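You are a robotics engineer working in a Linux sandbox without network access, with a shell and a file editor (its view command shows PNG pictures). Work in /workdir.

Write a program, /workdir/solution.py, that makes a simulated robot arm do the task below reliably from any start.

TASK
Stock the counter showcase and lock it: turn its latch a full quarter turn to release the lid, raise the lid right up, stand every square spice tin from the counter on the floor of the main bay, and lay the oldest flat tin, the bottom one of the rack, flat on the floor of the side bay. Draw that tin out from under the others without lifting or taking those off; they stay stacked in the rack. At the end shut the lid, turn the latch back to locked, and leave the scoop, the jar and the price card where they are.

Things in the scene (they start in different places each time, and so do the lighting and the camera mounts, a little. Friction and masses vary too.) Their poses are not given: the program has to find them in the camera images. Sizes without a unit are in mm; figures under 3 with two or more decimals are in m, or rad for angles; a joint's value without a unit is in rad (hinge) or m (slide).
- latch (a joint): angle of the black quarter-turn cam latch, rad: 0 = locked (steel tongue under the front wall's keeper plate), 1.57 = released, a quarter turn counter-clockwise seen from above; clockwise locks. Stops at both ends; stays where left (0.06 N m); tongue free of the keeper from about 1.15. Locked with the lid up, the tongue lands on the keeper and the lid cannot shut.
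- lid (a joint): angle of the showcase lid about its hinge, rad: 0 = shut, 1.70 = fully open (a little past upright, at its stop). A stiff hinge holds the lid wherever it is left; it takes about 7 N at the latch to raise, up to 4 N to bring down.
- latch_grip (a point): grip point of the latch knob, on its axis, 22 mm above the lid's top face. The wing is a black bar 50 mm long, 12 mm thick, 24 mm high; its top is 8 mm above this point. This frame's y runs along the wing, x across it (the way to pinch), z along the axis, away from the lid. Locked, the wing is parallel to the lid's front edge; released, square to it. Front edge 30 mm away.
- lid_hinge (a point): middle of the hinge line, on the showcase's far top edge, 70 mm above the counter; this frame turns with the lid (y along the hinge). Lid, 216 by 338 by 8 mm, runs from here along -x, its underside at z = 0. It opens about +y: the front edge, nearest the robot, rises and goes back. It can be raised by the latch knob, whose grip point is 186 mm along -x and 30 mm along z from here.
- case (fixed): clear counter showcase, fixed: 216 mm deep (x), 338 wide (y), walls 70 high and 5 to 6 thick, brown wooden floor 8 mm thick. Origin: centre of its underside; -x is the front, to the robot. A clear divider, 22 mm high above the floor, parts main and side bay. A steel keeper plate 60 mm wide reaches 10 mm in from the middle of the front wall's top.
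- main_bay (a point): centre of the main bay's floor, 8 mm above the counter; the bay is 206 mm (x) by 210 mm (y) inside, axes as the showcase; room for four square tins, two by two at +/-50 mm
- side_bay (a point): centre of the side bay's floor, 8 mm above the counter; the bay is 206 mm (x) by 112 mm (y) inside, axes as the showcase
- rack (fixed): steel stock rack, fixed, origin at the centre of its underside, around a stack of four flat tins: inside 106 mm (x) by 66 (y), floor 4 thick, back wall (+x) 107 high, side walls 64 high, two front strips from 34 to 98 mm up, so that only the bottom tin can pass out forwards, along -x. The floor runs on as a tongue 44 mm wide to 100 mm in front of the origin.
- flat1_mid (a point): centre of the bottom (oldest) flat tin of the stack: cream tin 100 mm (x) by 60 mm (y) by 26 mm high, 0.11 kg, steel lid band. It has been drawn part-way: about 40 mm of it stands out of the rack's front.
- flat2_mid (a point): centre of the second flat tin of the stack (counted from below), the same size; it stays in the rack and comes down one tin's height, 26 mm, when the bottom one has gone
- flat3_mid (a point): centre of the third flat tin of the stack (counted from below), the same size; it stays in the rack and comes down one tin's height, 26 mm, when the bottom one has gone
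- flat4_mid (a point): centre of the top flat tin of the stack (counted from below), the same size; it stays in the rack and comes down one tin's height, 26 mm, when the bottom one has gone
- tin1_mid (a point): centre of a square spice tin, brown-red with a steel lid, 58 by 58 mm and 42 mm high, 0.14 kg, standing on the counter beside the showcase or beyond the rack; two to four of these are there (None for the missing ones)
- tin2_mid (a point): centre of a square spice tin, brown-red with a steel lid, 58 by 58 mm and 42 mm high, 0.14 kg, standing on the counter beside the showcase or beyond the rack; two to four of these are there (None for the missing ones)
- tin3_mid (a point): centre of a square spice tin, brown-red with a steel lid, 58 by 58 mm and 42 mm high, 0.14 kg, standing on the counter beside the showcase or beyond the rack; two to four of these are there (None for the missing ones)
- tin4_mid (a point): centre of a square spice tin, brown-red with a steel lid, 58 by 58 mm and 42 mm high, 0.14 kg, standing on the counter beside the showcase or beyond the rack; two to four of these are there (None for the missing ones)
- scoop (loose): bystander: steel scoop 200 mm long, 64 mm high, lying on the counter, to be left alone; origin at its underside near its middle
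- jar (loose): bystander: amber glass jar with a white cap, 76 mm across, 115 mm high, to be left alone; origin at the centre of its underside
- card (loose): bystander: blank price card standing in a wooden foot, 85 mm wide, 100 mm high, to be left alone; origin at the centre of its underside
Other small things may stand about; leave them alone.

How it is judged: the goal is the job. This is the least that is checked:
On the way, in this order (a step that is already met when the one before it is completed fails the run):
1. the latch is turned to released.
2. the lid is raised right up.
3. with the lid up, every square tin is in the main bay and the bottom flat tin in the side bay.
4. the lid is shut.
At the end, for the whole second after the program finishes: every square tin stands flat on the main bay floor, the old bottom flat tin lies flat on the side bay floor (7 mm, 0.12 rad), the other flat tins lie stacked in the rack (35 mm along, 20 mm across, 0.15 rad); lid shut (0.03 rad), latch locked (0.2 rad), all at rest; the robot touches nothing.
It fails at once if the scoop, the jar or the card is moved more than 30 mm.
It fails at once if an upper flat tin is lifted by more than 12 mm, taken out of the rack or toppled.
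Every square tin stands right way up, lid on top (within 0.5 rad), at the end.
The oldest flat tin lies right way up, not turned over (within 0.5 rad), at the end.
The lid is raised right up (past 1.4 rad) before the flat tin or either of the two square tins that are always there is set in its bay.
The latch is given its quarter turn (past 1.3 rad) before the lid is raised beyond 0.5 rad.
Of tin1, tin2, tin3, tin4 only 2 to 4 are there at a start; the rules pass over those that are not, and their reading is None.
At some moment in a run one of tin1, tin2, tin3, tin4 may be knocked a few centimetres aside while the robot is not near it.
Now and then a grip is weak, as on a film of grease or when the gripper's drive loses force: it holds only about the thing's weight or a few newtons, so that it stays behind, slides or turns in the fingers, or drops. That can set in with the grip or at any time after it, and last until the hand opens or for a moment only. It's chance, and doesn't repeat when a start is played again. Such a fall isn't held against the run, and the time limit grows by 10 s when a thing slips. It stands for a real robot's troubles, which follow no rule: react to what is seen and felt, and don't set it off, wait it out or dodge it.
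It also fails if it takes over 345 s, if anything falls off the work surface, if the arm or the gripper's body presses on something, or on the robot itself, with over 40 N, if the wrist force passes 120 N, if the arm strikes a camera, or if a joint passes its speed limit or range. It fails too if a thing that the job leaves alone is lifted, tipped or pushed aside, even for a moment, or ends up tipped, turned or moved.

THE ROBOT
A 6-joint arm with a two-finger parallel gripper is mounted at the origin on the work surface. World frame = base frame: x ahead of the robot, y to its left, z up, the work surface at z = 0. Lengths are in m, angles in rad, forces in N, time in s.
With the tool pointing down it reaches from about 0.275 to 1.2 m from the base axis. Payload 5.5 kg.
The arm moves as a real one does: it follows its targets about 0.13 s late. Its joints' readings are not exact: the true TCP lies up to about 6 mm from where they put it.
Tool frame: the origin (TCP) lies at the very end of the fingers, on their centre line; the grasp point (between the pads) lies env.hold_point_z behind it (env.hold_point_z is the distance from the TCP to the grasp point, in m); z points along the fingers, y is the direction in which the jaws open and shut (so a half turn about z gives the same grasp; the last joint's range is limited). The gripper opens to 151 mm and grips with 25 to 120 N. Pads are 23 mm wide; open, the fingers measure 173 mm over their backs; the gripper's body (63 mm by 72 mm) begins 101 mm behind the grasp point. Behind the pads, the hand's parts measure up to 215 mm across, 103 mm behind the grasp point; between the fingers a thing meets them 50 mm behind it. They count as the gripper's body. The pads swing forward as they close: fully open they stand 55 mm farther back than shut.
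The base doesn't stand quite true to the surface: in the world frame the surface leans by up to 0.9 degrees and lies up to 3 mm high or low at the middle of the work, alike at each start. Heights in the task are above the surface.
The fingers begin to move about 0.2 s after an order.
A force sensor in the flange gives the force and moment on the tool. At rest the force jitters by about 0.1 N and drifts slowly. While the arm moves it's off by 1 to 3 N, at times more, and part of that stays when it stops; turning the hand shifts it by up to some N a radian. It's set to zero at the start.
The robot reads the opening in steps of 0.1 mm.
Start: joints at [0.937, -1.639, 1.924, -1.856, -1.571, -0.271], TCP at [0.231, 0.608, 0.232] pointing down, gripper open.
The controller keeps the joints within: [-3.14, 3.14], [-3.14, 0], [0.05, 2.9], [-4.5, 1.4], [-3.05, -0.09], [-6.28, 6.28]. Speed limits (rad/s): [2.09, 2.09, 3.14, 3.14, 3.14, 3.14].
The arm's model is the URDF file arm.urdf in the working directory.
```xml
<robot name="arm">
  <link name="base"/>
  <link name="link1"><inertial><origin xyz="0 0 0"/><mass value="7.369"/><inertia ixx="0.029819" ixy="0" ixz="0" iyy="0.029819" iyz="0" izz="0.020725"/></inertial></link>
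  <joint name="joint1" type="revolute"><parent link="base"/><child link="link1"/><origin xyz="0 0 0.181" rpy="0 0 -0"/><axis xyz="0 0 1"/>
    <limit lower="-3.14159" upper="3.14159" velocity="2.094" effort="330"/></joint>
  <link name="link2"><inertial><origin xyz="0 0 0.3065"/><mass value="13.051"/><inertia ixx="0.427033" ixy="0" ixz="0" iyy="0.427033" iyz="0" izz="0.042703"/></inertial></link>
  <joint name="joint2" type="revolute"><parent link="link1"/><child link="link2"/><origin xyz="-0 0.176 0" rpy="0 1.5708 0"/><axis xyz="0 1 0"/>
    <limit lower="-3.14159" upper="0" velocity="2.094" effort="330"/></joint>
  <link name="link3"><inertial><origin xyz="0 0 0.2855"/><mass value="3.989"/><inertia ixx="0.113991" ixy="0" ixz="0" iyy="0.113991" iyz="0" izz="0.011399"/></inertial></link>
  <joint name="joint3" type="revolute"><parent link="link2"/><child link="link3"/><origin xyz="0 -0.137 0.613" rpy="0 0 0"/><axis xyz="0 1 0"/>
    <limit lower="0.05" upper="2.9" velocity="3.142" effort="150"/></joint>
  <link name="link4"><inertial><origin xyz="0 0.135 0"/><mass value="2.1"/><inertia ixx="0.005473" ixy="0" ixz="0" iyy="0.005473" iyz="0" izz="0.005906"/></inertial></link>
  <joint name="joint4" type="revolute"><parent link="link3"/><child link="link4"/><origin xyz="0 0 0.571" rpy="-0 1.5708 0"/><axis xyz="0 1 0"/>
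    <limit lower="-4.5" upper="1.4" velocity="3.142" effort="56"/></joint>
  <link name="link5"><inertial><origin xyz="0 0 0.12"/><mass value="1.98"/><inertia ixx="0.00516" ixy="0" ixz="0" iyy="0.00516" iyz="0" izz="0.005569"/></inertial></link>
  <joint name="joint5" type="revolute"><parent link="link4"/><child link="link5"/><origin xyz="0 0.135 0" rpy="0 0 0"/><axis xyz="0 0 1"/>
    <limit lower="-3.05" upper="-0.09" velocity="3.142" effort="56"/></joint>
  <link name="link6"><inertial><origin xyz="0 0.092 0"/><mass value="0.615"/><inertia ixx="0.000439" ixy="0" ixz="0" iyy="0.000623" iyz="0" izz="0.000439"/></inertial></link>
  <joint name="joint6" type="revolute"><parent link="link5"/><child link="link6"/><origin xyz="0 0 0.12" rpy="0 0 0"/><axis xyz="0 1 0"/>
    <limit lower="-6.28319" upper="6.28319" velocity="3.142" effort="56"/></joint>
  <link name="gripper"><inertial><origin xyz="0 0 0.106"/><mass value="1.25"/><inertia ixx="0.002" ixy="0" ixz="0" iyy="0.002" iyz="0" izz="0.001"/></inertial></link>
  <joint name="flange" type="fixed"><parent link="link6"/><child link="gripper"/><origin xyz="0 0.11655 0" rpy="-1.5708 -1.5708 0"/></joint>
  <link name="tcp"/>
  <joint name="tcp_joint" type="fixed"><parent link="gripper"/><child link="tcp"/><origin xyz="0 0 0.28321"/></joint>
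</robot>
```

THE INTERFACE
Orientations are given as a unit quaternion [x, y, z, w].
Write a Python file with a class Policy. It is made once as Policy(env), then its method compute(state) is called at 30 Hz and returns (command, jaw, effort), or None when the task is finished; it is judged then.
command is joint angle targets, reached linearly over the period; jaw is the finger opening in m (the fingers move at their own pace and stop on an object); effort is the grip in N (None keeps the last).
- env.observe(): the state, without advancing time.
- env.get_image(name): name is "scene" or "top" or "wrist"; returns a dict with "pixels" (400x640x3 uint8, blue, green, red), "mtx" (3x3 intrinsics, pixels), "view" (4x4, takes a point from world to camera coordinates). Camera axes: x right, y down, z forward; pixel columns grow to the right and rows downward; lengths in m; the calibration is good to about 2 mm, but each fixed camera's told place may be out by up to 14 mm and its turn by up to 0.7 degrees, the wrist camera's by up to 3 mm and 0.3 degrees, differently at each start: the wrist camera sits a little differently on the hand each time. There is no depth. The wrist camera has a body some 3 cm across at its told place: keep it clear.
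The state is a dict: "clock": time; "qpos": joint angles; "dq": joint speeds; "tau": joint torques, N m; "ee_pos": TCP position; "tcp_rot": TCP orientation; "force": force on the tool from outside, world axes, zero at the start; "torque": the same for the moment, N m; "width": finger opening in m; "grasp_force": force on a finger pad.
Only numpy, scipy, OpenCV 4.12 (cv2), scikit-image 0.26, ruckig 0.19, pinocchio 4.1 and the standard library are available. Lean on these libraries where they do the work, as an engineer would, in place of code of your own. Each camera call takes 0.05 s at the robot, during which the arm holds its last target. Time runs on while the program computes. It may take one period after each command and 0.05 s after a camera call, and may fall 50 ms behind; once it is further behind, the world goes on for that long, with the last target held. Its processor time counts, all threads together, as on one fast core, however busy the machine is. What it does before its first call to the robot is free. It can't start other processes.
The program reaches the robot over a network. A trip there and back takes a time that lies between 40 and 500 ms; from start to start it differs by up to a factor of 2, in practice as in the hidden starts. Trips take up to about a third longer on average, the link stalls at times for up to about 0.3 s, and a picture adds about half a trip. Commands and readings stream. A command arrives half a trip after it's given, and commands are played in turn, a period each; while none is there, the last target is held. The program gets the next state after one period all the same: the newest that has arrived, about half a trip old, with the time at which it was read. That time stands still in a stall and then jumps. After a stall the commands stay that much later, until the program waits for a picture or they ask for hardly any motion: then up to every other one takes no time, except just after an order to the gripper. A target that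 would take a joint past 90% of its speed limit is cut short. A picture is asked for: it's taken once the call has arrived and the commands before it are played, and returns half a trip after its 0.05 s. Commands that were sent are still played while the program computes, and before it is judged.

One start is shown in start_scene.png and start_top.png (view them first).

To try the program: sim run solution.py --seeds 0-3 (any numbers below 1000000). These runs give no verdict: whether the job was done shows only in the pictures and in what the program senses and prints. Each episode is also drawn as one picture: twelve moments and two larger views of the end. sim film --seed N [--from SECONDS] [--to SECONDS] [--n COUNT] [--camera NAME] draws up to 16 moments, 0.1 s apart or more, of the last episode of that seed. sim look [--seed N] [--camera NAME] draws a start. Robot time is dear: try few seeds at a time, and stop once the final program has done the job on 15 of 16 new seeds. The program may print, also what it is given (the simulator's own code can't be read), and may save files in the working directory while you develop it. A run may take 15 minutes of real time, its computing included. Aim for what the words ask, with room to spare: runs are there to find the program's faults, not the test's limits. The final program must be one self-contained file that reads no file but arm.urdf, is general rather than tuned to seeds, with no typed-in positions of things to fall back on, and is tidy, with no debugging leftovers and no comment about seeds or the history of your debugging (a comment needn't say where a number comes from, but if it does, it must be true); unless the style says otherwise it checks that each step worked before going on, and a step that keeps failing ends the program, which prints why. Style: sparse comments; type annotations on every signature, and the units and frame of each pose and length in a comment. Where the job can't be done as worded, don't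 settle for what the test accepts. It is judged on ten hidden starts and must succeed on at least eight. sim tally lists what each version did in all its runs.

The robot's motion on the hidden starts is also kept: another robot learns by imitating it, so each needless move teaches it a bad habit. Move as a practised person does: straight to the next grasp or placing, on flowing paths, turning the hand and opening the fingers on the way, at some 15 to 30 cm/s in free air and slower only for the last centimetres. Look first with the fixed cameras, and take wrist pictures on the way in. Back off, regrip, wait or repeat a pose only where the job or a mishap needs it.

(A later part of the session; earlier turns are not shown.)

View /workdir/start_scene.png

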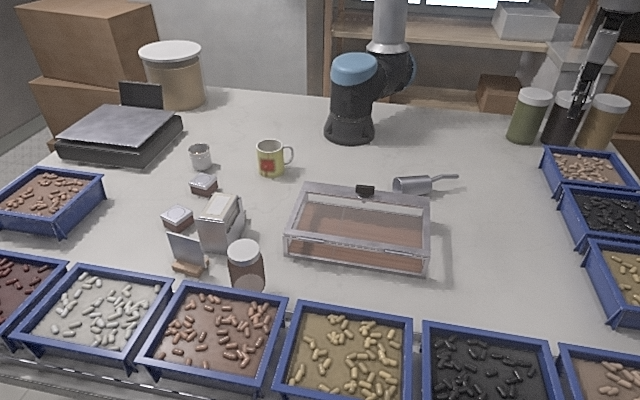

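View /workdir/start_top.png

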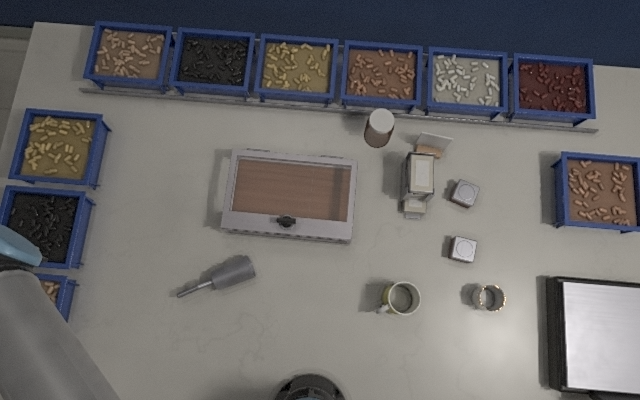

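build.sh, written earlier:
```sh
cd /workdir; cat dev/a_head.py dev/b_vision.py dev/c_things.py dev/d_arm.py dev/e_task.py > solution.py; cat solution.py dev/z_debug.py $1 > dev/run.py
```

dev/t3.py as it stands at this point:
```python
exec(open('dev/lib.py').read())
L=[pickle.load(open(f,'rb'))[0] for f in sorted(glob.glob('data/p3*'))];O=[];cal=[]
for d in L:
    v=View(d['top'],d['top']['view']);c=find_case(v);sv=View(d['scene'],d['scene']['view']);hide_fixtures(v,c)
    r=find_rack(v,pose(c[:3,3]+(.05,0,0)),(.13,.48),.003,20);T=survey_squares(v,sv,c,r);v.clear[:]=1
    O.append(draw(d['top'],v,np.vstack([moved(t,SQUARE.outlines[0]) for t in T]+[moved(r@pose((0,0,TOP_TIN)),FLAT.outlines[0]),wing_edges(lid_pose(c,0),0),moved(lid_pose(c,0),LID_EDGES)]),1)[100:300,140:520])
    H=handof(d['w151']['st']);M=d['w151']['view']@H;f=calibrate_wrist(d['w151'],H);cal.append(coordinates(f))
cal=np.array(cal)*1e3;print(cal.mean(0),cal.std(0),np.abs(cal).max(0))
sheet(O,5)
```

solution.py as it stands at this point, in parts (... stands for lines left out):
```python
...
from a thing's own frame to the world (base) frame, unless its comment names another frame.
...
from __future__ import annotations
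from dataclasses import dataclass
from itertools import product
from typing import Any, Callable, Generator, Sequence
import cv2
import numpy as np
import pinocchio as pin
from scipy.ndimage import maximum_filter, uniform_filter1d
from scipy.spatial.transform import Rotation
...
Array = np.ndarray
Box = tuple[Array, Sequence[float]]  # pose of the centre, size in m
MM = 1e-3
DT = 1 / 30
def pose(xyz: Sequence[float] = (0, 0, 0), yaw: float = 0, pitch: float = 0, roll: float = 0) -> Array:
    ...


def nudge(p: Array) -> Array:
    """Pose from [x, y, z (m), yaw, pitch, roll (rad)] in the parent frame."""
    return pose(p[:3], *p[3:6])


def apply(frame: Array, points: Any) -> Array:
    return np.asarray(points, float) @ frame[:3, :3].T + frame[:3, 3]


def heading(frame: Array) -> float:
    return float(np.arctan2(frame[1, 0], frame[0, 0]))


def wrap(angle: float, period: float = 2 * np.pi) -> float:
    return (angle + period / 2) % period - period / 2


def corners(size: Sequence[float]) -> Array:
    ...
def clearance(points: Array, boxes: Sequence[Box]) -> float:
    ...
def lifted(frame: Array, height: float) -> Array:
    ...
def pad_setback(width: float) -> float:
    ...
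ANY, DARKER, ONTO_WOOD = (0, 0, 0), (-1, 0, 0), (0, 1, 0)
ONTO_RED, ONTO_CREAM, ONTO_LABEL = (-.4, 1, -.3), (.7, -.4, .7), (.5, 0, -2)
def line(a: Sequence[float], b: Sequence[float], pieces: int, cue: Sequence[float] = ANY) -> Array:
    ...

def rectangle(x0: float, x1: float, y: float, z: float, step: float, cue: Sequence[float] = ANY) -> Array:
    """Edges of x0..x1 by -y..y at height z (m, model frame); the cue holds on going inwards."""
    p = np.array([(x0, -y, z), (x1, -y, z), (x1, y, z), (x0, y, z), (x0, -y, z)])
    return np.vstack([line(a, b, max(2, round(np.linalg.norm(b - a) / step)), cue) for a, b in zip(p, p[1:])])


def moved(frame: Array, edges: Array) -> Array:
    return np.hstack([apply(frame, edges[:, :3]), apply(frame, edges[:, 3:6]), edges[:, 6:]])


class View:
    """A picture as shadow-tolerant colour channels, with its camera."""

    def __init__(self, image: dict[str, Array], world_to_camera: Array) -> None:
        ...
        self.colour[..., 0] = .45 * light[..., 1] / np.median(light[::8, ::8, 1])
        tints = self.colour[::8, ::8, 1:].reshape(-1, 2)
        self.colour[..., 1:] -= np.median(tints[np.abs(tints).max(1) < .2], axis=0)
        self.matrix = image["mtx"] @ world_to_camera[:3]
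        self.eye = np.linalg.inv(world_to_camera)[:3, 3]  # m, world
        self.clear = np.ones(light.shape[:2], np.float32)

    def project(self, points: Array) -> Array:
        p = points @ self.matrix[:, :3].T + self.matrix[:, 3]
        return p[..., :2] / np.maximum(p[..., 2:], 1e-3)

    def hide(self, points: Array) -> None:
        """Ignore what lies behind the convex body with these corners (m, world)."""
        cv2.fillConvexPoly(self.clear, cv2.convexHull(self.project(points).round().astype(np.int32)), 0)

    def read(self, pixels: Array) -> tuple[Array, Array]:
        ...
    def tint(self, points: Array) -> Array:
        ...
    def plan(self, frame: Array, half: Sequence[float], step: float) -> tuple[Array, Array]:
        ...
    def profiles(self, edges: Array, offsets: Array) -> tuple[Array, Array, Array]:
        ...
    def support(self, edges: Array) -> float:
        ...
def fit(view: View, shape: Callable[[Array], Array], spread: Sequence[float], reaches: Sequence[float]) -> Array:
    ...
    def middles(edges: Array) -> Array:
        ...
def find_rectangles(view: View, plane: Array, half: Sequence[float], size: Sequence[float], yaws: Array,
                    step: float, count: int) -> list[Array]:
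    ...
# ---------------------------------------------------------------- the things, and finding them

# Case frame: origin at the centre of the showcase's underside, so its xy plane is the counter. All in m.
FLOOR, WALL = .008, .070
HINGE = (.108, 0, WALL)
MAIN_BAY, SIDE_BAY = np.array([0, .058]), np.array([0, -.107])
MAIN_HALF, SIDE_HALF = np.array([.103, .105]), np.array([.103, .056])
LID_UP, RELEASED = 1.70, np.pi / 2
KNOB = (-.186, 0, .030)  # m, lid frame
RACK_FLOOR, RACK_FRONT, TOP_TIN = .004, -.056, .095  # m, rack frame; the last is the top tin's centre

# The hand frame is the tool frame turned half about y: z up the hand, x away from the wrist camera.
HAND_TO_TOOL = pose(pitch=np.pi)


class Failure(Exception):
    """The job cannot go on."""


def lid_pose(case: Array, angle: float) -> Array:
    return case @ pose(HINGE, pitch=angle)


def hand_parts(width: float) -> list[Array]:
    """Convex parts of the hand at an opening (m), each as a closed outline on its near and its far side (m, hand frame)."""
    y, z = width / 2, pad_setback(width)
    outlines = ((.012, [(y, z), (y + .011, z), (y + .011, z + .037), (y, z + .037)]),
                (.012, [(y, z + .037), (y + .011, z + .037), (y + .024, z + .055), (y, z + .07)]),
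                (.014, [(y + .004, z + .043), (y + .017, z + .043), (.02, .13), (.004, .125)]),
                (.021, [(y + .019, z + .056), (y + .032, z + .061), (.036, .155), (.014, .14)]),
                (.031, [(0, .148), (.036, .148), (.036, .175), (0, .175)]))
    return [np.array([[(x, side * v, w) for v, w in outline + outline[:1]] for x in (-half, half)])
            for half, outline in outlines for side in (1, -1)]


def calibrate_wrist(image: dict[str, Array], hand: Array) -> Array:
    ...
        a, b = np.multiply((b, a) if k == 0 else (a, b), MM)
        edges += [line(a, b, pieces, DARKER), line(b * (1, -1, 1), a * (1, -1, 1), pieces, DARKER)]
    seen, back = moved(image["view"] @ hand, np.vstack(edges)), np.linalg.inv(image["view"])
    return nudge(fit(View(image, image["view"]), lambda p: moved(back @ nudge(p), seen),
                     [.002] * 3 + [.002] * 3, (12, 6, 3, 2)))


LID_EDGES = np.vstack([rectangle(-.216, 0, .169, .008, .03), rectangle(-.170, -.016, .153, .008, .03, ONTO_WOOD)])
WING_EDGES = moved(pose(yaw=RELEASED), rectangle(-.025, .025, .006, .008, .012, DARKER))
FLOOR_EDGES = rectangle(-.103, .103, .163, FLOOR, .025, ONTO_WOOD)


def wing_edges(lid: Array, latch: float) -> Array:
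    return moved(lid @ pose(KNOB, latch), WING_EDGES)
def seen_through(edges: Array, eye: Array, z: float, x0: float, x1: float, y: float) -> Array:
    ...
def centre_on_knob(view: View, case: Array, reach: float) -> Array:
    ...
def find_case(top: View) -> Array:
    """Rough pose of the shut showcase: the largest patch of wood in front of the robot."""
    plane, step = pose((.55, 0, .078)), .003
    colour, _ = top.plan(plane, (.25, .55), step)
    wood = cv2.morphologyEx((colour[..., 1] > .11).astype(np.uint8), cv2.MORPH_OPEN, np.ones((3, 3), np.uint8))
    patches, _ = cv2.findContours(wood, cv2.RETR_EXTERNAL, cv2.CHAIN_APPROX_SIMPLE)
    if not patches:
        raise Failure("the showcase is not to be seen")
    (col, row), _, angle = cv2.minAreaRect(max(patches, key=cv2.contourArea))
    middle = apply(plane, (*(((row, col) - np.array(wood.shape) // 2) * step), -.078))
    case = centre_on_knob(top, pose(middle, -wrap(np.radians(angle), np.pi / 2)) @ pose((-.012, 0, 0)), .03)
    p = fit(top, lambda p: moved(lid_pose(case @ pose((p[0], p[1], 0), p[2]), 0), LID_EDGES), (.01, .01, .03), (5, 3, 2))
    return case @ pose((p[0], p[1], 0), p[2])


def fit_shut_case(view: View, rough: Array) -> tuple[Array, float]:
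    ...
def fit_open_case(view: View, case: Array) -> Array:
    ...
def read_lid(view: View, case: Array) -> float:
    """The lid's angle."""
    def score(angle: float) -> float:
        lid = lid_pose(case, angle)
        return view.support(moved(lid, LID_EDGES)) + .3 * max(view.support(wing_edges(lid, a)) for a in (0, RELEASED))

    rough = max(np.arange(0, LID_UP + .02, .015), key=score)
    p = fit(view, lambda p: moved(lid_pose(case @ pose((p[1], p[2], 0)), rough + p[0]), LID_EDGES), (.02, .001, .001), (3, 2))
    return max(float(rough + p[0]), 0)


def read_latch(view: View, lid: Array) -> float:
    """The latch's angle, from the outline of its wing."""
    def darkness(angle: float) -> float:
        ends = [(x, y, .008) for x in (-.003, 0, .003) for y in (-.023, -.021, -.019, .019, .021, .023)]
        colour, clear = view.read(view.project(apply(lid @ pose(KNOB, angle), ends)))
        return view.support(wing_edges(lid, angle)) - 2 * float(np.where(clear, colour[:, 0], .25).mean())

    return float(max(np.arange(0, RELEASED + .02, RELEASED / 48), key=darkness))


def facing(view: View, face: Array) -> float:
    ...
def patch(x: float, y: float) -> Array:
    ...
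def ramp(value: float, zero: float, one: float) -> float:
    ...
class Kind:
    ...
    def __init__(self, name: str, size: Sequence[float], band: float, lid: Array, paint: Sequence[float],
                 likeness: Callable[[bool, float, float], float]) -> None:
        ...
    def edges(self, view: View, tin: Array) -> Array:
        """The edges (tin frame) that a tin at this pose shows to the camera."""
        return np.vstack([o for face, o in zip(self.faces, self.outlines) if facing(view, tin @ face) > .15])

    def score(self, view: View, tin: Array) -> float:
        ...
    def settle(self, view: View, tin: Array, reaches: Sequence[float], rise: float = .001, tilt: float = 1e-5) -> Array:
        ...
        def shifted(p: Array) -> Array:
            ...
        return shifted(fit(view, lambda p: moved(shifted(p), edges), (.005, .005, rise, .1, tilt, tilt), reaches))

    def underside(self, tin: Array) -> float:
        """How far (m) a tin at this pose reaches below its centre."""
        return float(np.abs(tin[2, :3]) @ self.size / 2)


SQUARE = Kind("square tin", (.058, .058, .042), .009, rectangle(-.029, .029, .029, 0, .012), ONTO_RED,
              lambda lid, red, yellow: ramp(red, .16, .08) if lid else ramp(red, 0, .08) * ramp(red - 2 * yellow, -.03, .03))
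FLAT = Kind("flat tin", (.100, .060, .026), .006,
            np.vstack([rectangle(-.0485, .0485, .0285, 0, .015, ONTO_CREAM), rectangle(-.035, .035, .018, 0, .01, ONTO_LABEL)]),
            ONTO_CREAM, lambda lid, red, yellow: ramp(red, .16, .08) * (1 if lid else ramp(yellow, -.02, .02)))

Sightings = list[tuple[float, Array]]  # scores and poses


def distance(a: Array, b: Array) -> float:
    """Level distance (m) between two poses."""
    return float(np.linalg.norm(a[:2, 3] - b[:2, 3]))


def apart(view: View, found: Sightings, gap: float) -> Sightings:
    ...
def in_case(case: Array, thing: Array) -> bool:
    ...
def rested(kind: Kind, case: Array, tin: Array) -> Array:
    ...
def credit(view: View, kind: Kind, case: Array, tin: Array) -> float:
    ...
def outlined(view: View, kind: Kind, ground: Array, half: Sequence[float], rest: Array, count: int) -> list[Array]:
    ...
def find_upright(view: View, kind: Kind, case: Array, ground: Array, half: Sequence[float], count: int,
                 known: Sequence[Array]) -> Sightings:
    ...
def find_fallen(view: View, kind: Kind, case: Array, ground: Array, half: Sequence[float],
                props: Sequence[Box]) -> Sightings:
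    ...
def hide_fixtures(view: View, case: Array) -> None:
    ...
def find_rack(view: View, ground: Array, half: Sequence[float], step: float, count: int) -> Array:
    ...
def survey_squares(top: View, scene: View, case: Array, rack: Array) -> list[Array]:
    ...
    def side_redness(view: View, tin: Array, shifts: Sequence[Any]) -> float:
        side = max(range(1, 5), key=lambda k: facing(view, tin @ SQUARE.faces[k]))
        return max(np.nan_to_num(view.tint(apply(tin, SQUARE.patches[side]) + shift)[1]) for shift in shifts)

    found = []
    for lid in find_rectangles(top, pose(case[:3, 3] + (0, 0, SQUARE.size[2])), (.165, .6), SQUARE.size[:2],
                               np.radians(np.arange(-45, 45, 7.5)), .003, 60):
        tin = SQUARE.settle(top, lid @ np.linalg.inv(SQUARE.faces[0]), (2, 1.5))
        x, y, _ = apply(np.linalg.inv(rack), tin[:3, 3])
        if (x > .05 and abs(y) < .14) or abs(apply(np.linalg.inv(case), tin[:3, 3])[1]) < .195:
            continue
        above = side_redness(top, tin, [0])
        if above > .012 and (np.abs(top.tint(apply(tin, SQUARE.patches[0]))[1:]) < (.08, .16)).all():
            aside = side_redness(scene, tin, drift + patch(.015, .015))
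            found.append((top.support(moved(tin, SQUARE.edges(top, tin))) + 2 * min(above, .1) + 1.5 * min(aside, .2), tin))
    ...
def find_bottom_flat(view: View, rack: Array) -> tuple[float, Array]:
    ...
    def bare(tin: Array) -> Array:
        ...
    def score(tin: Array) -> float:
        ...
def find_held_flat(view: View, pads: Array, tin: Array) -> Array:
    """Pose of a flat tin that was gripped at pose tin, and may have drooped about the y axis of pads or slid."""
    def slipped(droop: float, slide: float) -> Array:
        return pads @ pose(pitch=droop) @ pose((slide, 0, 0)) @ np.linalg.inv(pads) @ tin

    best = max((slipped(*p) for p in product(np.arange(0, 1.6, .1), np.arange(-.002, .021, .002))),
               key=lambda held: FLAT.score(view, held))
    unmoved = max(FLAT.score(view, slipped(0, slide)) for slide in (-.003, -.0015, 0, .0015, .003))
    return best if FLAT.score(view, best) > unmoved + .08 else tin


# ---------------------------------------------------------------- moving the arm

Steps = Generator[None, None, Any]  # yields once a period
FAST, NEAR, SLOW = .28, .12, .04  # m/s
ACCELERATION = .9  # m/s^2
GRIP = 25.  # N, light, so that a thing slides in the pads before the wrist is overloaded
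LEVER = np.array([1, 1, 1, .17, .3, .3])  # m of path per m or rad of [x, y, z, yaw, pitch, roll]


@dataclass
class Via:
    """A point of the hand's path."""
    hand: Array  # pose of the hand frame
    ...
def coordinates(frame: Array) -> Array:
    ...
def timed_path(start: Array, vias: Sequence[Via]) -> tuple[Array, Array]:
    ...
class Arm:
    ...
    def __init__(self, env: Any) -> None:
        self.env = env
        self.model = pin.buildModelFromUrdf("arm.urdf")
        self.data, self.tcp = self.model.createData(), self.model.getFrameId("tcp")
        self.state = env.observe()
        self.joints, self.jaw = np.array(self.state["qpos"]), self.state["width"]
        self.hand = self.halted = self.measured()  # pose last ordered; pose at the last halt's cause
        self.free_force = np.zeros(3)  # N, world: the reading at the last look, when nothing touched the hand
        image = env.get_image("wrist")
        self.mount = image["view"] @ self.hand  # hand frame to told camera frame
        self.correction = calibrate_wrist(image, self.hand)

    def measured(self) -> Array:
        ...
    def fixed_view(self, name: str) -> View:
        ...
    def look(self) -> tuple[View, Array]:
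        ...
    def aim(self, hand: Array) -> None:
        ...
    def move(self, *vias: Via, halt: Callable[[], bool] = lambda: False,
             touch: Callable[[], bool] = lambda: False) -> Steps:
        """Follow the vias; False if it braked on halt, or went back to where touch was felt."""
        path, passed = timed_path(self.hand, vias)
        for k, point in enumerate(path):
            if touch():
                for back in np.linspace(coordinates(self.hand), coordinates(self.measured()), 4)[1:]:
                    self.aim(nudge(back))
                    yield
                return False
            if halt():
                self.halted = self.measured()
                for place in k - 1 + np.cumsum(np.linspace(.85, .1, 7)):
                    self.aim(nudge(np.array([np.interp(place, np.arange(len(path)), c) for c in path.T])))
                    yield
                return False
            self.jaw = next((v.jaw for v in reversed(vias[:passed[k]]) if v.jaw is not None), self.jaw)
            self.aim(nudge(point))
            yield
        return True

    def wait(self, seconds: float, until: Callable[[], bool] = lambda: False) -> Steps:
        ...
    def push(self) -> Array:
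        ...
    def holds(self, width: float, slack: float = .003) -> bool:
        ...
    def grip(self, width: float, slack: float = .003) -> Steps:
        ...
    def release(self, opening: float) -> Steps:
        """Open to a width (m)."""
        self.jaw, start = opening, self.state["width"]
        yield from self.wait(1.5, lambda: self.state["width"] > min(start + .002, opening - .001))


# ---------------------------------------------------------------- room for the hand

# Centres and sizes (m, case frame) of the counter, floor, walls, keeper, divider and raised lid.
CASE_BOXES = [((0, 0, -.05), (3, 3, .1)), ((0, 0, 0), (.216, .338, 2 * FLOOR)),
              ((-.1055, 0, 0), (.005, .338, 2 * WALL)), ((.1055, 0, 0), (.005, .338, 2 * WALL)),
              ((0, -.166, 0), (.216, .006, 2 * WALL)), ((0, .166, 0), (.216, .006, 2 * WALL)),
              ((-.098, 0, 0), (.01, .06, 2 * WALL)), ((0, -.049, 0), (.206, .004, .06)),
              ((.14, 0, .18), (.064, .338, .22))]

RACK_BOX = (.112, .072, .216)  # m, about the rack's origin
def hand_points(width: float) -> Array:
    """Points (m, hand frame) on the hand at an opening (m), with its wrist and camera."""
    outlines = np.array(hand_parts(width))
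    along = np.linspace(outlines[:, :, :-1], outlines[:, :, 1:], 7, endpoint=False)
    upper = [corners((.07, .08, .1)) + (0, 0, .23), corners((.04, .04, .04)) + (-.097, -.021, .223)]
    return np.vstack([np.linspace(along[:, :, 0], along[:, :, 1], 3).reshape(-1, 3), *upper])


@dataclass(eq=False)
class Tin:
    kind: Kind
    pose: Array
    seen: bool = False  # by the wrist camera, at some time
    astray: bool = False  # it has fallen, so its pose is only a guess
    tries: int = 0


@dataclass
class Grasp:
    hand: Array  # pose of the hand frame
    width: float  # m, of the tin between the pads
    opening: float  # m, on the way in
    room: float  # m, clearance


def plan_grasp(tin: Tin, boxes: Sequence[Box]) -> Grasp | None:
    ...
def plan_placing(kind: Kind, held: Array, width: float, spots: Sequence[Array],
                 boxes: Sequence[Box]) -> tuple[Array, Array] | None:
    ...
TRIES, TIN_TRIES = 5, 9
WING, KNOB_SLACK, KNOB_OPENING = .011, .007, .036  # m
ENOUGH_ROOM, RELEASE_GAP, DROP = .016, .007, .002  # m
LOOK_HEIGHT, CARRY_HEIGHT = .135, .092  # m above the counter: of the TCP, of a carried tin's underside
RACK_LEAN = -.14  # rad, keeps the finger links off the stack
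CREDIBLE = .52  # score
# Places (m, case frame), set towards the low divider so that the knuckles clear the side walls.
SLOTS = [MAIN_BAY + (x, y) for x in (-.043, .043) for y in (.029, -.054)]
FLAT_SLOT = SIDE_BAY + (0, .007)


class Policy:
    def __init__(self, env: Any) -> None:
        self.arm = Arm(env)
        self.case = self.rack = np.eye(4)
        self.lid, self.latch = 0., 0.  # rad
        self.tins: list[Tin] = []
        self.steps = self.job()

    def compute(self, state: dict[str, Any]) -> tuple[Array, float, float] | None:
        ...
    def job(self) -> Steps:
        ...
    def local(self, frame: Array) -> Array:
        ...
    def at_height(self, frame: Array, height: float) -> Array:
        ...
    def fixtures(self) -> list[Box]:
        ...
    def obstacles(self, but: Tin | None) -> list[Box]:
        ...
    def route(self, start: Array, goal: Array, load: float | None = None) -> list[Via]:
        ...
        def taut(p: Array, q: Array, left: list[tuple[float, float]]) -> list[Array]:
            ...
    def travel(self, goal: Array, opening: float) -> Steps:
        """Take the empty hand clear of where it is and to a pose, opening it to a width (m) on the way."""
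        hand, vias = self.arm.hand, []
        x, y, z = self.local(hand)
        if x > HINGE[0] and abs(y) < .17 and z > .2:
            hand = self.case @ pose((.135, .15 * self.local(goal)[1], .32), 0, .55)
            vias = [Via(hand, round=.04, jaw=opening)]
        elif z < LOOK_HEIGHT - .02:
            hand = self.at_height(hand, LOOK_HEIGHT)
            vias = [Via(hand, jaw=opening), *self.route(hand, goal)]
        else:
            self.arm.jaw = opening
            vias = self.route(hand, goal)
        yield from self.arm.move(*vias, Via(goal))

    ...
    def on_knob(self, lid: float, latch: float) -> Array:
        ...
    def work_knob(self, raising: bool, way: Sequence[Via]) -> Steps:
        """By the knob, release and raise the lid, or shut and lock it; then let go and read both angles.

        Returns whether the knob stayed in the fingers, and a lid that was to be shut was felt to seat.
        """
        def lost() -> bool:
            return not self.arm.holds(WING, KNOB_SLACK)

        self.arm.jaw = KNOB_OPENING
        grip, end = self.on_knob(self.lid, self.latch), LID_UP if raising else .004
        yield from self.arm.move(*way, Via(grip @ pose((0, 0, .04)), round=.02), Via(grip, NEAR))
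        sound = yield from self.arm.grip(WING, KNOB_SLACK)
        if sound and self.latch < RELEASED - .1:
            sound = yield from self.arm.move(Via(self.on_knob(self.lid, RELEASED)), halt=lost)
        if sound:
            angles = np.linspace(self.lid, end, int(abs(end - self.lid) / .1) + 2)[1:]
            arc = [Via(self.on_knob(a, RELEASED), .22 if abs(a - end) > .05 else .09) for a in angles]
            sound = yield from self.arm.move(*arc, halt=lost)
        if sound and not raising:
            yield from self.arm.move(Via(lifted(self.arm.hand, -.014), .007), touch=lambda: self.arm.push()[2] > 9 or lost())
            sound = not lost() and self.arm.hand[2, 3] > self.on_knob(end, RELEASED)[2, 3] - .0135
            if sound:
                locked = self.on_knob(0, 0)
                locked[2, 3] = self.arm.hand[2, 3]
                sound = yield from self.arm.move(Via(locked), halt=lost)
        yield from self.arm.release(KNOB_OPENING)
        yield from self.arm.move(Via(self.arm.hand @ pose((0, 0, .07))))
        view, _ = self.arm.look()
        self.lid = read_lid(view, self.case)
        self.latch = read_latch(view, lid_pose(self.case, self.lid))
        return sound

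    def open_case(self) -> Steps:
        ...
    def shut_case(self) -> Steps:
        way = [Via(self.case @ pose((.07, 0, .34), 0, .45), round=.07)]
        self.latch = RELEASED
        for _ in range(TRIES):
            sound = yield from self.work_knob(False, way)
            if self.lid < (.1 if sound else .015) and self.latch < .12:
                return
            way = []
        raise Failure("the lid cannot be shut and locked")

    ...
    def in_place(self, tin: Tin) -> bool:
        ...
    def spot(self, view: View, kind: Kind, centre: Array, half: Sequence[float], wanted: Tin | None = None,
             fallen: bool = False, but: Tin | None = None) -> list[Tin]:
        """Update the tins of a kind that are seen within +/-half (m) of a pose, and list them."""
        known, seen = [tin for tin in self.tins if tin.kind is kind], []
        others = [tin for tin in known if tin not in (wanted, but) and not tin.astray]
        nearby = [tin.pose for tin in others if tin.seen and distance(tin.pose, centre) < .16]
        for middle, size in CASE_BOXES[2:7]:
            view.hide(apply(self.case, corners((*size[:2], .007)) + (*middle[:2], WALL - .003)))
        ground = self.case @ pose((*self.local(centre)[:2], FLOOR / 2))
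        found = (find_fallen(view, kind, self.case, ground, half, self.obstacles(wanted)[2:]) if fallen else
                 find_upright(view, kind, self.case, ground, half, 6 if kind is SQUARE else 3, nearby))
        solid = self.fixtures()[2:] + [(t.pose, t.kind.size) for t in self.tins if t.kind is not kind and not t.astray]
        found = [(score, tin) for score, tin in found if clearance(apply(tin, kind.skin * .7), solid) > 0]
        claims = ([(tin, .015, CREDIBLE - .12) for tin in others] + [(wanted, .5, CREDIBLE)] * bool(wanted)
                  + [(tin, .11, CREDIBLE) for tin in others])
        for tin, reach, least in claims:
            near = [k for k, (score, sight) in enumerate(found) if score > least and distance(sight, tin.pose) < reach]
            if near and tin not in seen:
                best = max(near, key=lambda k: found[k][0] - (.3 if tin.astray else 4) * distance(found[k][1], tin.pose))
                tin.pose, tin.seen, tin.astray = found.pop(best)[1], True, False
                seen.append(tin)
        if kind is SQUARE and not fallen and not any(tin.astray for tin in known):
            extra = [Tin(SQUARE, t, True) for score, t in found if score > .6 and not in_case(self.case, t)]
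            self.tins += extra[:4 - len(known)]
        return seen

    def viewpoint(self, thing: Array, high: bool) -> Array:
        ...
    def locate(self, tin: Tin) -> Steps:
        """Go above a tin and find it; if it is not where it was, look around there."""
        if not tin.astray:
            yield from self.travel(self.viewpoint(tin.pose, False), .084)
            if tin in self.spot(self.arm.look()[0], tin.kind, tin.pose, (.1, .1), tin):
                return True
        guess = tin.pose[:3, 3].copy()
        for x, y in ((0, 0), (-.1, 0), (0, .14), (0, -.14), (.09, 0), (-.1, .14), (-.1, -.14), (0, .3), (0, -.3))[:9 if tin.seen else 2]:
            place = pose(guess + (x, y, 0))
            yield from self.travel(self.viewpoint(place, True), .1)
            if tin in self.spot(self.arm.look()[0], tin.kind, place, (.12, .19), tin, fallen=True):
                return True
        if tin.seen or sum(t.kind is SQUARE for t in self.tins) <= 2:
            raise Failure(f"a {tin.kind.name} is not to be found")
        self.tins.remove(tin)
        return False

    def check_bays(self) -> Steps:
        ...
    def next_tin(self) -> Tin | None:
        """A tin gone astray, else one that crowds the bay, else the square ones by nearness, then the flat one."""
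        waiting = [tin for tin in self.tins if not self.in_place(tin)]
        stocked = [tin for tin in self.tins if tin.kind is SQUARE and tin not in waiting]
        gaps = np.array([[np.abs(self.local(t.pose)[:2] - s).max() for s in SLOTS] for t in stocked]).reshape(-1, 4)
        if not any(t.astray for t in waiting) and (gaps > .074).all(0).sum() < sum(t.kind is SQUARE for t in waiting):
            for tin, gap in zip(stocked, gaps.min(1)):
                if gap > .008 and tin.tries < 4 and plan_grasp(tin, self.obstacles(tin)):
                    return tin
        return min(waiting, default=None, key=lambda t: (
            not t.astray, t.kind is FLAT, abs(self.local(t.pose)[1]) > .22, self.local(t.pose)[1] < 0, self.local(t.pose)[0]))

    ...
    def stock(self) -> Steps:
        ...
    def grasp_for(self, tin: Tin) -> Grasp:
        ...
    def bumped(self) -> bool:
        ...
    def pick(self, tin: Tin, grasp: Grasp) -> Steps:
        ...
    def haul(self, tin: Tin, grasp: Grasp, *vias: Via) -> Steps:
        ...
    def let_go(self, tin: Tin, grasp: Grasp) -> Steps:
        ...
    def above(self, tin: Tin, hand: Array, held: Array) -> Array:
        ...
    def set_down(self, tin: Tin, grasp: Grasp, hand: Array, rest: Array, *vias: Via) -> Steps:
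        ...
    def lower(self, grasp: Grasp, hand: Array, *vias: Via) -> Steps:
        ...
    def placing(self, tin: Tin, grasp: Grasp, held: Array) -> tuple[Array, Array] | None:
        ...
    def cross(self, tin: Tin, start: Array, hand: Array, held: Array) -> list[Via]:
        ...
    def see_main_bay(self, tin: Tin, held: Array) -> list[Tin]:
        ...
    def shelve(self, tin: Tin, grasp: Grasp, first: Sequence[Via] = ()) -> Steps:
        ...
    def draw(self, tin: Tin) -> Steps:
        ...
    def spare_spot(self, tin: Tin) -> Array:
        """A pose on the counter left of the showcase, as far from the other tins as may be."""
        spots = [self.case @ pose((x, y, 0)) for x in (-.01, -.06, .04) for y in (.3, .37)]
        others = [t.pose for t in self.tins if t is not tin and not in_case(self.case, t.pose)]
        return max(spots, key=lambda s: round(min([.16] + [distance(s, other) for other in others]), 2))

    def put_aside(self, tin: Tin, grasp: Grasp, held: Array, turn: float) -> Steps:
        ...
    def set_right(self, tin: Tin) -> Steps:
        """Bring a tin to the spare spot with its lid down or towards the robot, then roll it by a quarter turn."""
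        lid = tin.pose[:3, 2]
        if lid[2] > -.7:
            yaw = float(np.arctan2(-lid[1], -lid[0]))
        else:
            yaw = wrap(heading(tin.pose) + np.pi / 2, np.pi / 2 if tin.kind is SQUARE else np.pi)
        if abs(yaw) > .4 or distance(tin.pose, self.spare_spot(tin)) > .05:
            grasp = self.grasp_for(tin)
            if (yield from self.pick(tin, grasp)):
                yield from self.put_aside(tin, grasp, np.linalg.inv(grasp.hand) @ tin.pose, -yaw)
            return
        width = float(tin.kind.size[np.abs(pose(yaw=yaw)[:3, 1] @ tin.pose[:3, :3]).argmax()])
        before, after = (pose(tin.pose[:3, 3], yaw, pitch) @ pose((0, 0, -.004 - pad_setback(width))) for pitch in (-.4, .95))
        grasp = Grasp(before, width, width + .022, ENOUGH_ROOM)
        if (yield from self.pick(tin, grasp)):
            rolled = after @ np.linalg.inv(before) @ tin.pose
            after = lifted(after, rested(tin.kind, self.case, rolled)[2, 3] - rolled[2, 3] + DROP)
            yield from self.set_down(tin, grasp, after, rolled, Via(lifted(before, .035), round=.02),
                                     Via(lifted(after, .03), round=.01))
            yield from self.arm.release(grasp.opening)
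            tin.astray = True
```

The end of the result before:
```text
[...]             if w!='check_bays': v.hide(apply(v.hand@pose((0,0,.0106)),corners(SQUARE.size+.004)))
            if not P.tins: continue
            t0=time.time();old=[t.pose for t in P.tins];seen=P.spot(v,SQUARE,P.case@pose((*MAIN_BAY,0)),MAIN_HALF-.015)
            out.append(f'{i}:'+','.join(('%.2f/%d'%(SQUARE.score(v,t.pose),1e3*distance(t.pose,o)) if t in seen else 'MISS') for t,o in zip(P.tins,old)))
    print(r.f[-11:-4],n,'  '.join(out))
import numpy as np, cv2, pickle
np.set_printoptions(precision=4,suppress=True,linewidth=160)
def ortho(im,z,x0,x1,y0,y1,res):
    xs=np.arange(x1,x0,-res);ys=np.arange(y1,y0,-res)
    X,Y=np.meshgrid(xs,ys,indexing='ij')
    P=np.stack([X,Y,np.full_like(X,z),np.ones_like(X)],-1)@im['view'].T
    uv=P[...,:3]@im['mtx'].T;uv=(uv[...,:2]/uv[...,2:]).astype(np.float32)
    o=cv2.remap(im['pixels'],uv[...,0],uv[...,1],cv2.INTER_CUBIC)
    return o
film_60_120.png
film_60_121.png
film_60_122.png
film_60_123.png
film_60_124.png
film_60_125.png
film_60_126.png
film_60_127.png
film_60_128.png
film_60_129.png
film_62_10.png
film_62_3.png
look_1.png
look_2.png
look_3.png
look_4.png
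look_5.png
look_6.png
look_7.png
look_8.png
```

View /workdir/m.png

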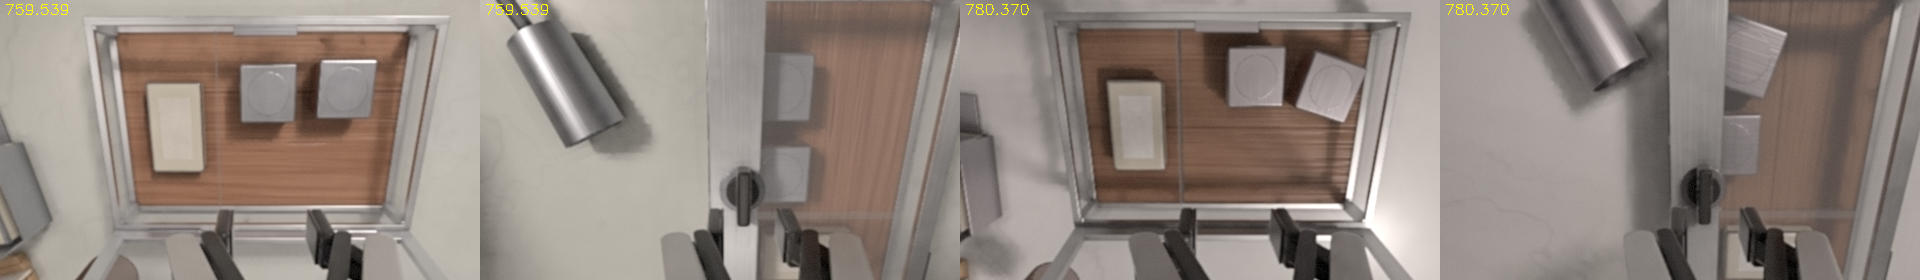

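```bash
cd /workdir; cat > dev/t8.py <<'E'
exec(open('dev/lib.py').read())
O=[]
for f in sorted(glob.glob('data/p3_*')):
    ims,_=pickle.load(open(f,'rb'));im=ims['top'];v=View(im,im['view']);c=find_case(v)
    fr=c@pose((.05,.33,0));step=.002;nx=ny=120
    warp=v.matrix@fr@np.array([[0,-step,nx*step],[-step,0,ny*step],[0,0,0],[0,0,1]])
    o=cv2.warpPerspective(im['pixels'],warp,(241,241),flags=cv2.INTER_LINEAR|cv2.WARP_INVERSE_MAP)
    for x in (-.01,-.06,.04):
        for y in (.3,.37): cv2.circle(o,(int(120-(y-.33)/step),int(120-(x-.05)/step)),3,(0,255,0),1)
    O.append(o)
sheet(O,8)
E
python3 dev/t8.py
```

View /workdir/m.png

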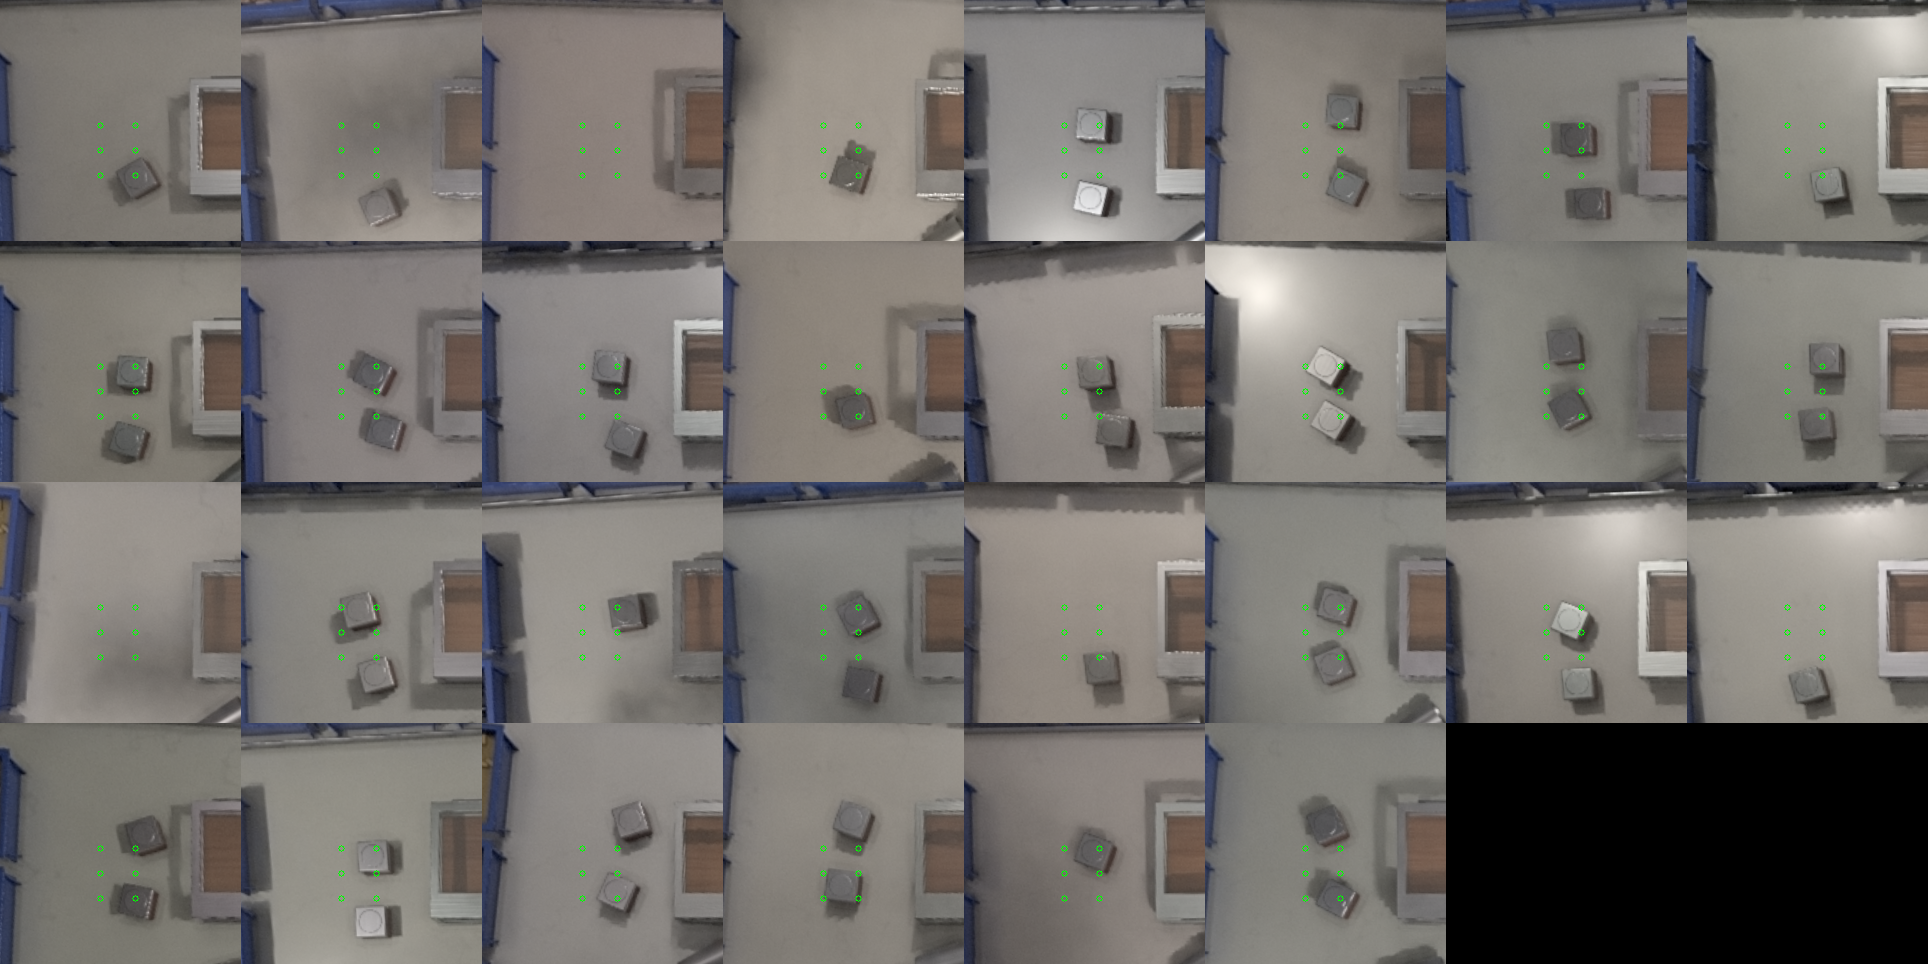

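```bash
cd /workdir; cat > /tmp/e.py <<'E'
exec(open('dev/ed.py').read())
ed('a_head',
'''def apply(frame: Array, points: Any) -> Array:
''','''def apply(frame: Array, points: Any) -> Array:
    """Points (m) taken from a frame to its parent."""
''',
'''def heading(frame: Array) -> float:
''','''def heading(frame: Array) -> float:
    """Turn (rad) of a pose about the world's z."""
''')
ed('b_vision',
'''def moved(frame: Array, edges: Array) -> Array:
''','''def moved(frame: Array, edges: Array) -> Array:
    """Edges taken from a frame to its parent."""
''',
'''    def project(self, points: Array) -> Array:
''','''    def project(self, points: Array) -> Array:
        """Pixel positions of points (m, world)."""
''')
ed('c_things',
'''def lid_pose(case: Array, angle: float) -> Array:
''','''def lid_pose(case: Array, angle: float) -> Array:
    """World pose of the lid's frame, which lies on the hinge, at an angle (rad)."""
''',
'''    """Convex parts of the hand at an opening (m), each as a closed outline on its near and its far side (m, hand frame)."""''',
'''    """Convex parts of the hand at an opening (m): closed outlines of their near and far sides (m, hand frame)."""''',
'''LID_EDGES = np.vstack''','''# In m: the lid's edges in the lid frame, the wing's about the knob, the floor's in the case frame.
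LID_EDGES = np.vstack''',
'''    p = fit(top, lambda p: moved(lid_pose(case @ pose((p[0], p[1], 0), p[2]), 0), LID_EDGES), (.01, .01, .03), (5, 3, 2))''',
'''    p = fit(top, lambda p: moved(lid_pose(case @ pose((p[0], p[1], 0), p[2]), 0), LID_EDGES),
            (.01, .01, .03), (5, 3, 2))''',
'''    p = fit(view, lambda p: moved(lid_pose(case @ pose((p[1], p[2], 0)), rough + p[0]), LID_EDGES), (.02, .001, .001), (3, 2))''',
'''    p = fit(view, lambda p: moved(lid_pose(case @ pose((p[1], p[2], 0)), rough + p[0]), LID_EDGES),
            (.02, .001, .001), (3, 2))''',
'''    """The lid's angle."""''','''    """The lid's angle (rad)."""''',
'''    """The latch's angle, from''','''    """The latch's angle (rad), from''',
'''LID_UP, RELEASED = 1.70, np.pi / 2
''','''LID_UP, RELEASED = 1.70, np.pi / 2  # rad
''',
'''        """The edges (tin frame)''','''        """The edges (m, tin frame)''',
'''SQUARE = Kind("square tin", (.058, .058, .042), .009, rectangle(-.029, .029, .029, 0, .012), ONTO_RED,
              lambda lid, red, yellow: ramp(red, .16, .08) if lid else ramp(red, 0, .08) * ramp(red - 2 * yellow, -.03, .03))
FLAT = Kind("flat tin", (.100, .060, .026), .006,
            np.vstack([rectangle(-.0485, .0485, .0285, 0, .015, ONTO_CREAM), rectangle(-.035, .035, .018, 0, .01, ONTO_LABEL)]),
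            ONTO_CREAM, lambda lid, red, yellow: ramp(red, .16, .08) * (1 if lid else ramp(yellow, -.02, .02)))

Sightings = list[tuple[float, Array]]  # scores and poses
''','''def like_square(lid: bool, red: float, yellow: float) -> float:
    return ramp(red, .16, .08) if lid else ramp(red, 0, .08) * ramp(red - 2 * yellow, -.03, .03)


def like_flat(lid: bool, red: float, yellow: float) -> float:
    return ramp(red, .16, .08) * (1 if lid else ramp(yellow, -.02, .02))


# Sizes and lid edges in m, tin frame.
SQUARE = Kind("square tin", (.058, .058, .042), .009, rectangle(-.029, .029, .029, 0, .012), ONTO_RED, like_square)
FLAT = Kind("flat tin", (.100, .060, .026), .006,
            np.vstack([rectangle(-.0485, .0485, .0285, 0, .015, ONTO_CREAM),
                       rectangle(-.035, .035, .018, 0, .01, ONTO_LABEL)]), ONTO_CREAM, like_flat)

Sightings = list[tuple[float, Array]]  # scores and world poses
''',
'''            found.append((top.support(moved(tin, SQUARE.edges(top, tin))) + 2 * min(above, .1) + 1.5 * min(aside, .2), tin))''',
'''            outline = top.support(moved(tin, SQUARE.edges(top, tin)))
            found.append((outline + 2 * min(above, .1) + 1.5 * min(aside, .2), tin))''')
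ed('d_arm',
'''        self.hand = self.halted = self.measured()  # pose last ordered; pose at the last halt's cause''',
'''        self.hand = self.measured()  # world pose last ordered''',
'''                self.halted = self.measured()
''','',
'''        self.joints, self.jaw = np.array(self.state["qpos"]), self.state["width"]
''','''        self.joints, self.jaw = np.array(self.state["qpos"]), self.state["width"]  # targets: rad, m
''',
'''    hand: Array  # pose of the hand frame''','''    hand: Array  # world pose of the hand frame''')
ed('e_task',
'''              ((.14, 0, .18), (.064, .338, .22))]

RACK_BOX''','''              ((.14, 0, .18), (.064, .338, .22))]
RACK_BOX''',
'''    pose: Array
''','''    pose: Array  # world pose of its centre
''',
'''    hand: Array  # pose of the hand frame''','''    hand: Array  # world pose of the hand frame''',
'''        self.case = self.rack = np.eye(4)
''','''        self.case = self.rack = np.eye(4)  # world poses, set by the first pictures
''',
'''            yield from self.arm.move(Via(lifted(self.arm.hand, -.014), .007), touch=lambda: self.arm.push()[2] > 9 or lost())''',
'''            yield from self.arm.move(Via(lifted(self.arm.hand, -.014), .007),
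                                     touch=lambda: self.arm.push()[2] > 9 or lost())''',
'''                best = max(near, key=lambda k: found[k][0] - (.3 if tin.astray else 4) * distance(found[k][1], tin.pose))''',
'''                pull = .3 if tin.astray else 4
                best = max(near, key=lambda k: found[k][0] - pull * distance(found[k][1], tin.pose))''',
'''        for x, y in ((0, 0), (-.1, 0), (0, .14), (0, -.14), (.09, 0), (-.1, .14), (-.1, -.14), (0, .3), (0, -.3))[:9 if tin.seen else 2]:''',
'''        for x, y in SEARCH if tin.seen else SEARCH[:2]:''',
'''FLAT_SLOT = SIDE_BAY + (0, .007)
''','''FLAT_SLOT = SIDE_BAY + (0, .007)
# Where to look for a lost tin (m, world axes), from where it was last known.
SEARCH = ((0, 0), (-.1, 0), (0, .14), (0, -.14), (.09, 0), (-.1, .14), (-.1, -.14), (0, .3), (0, -.3))
''',
'''        return min(waiting, default=None, key=lambda t: (
            not t.astray, t.kind is FLAT, abs(self.local(t.pose)[1]) > .22, self.local(t.pose)[1] < 0, self.local(t.pose)[0]))''',
'''
        def rank(tin: Tin) -> tuple[bool, bool, bool, bool, float]:
            x, y, _ = self.local(tin.pose)
            return not tin.astray, tin.kind is FLAT, abs(y) > .22, y < 0, x

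        return min(waiting, default=None, key=rank)''',
'''else one that crowds the bay, else the square ones by nearness, then the flat one.''',
'''else one that crowds the bay, else the square ones from the left, then the flat one.''',
'''        before, after = (pose(tin.pose[:3, 3], yaw, pitch) @ pose((0, 0, -.004 - pad_setback(width))) for pitch in (-.4, .95))''',
'''        before, after = (pose(tin.pose[:3, 3], yaw, pitch) @ pose((0, 0, -.004 - pad_setback(width)))
                         for pitch in (-.4, .95))''',
'''        spots = [self.case @ pose((x, y, 0)) for x in (-.01, -.06, .04) for y in (.3, .37)]''',
'''        spots = [self.case @ pose((x, y, 0)) for x in (-.01, -.06, .04) for y in (.3, .37)]  # m, case frame''',
'''        way = [Via(self.case @ pose((.07, 0, .34), 0, .45), round=.07)]''',
'''        way = [Via(self.case @ pose((.07, 0, .34), 0, .45), round=.07)]  # m, case frame: before the raised lid's top''',
'''        x, y, z = self.local(hand)
        if x > HINGE[0] and abs(y) < .17 and z > .2:''','''        x, y, z = self.local(hand)
        if x > HINGE[0] and abs(y) < .17 and z > .2:  # at the raised lid's knob''',
)
E
python3 /tmp/e.py && sh dev/build.sh && awk 'length>120{print FILENAME": "FNR": "length}' solution.py; python3 - <<'E'
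import ast,re
s=open('/workdir/solution.py').read();t=ast.parse(s)
for n in ast.walk(t):
    if isinstance(n,ast.FunctionDef):
        if n.returns is None or any(a.annotation is None and a.arg!='self' for a in n.args.args): print('unannot',n.name)
names={n.name for n in ast.walk(t) if isinstance(n,(ast.FunctionDef,ast.ClassDef))}|{n.id for n in ast.walk(t) if isinstance(n,ast.Name)}|{n.attr for n in ast.walk(t) if isinstance(n,ast.Attribute) and isinstance(n.ctx,ast.Store)}
print([x for x in names if len(re.findall(r'\b'+x+r'\b',s))<2])
E
python3 -m pyflakes solution.py 2>&1 | head
```

```text
['map', 'reversed', 'StopIteration', 'Policy', 'Exception', 'compute']
```

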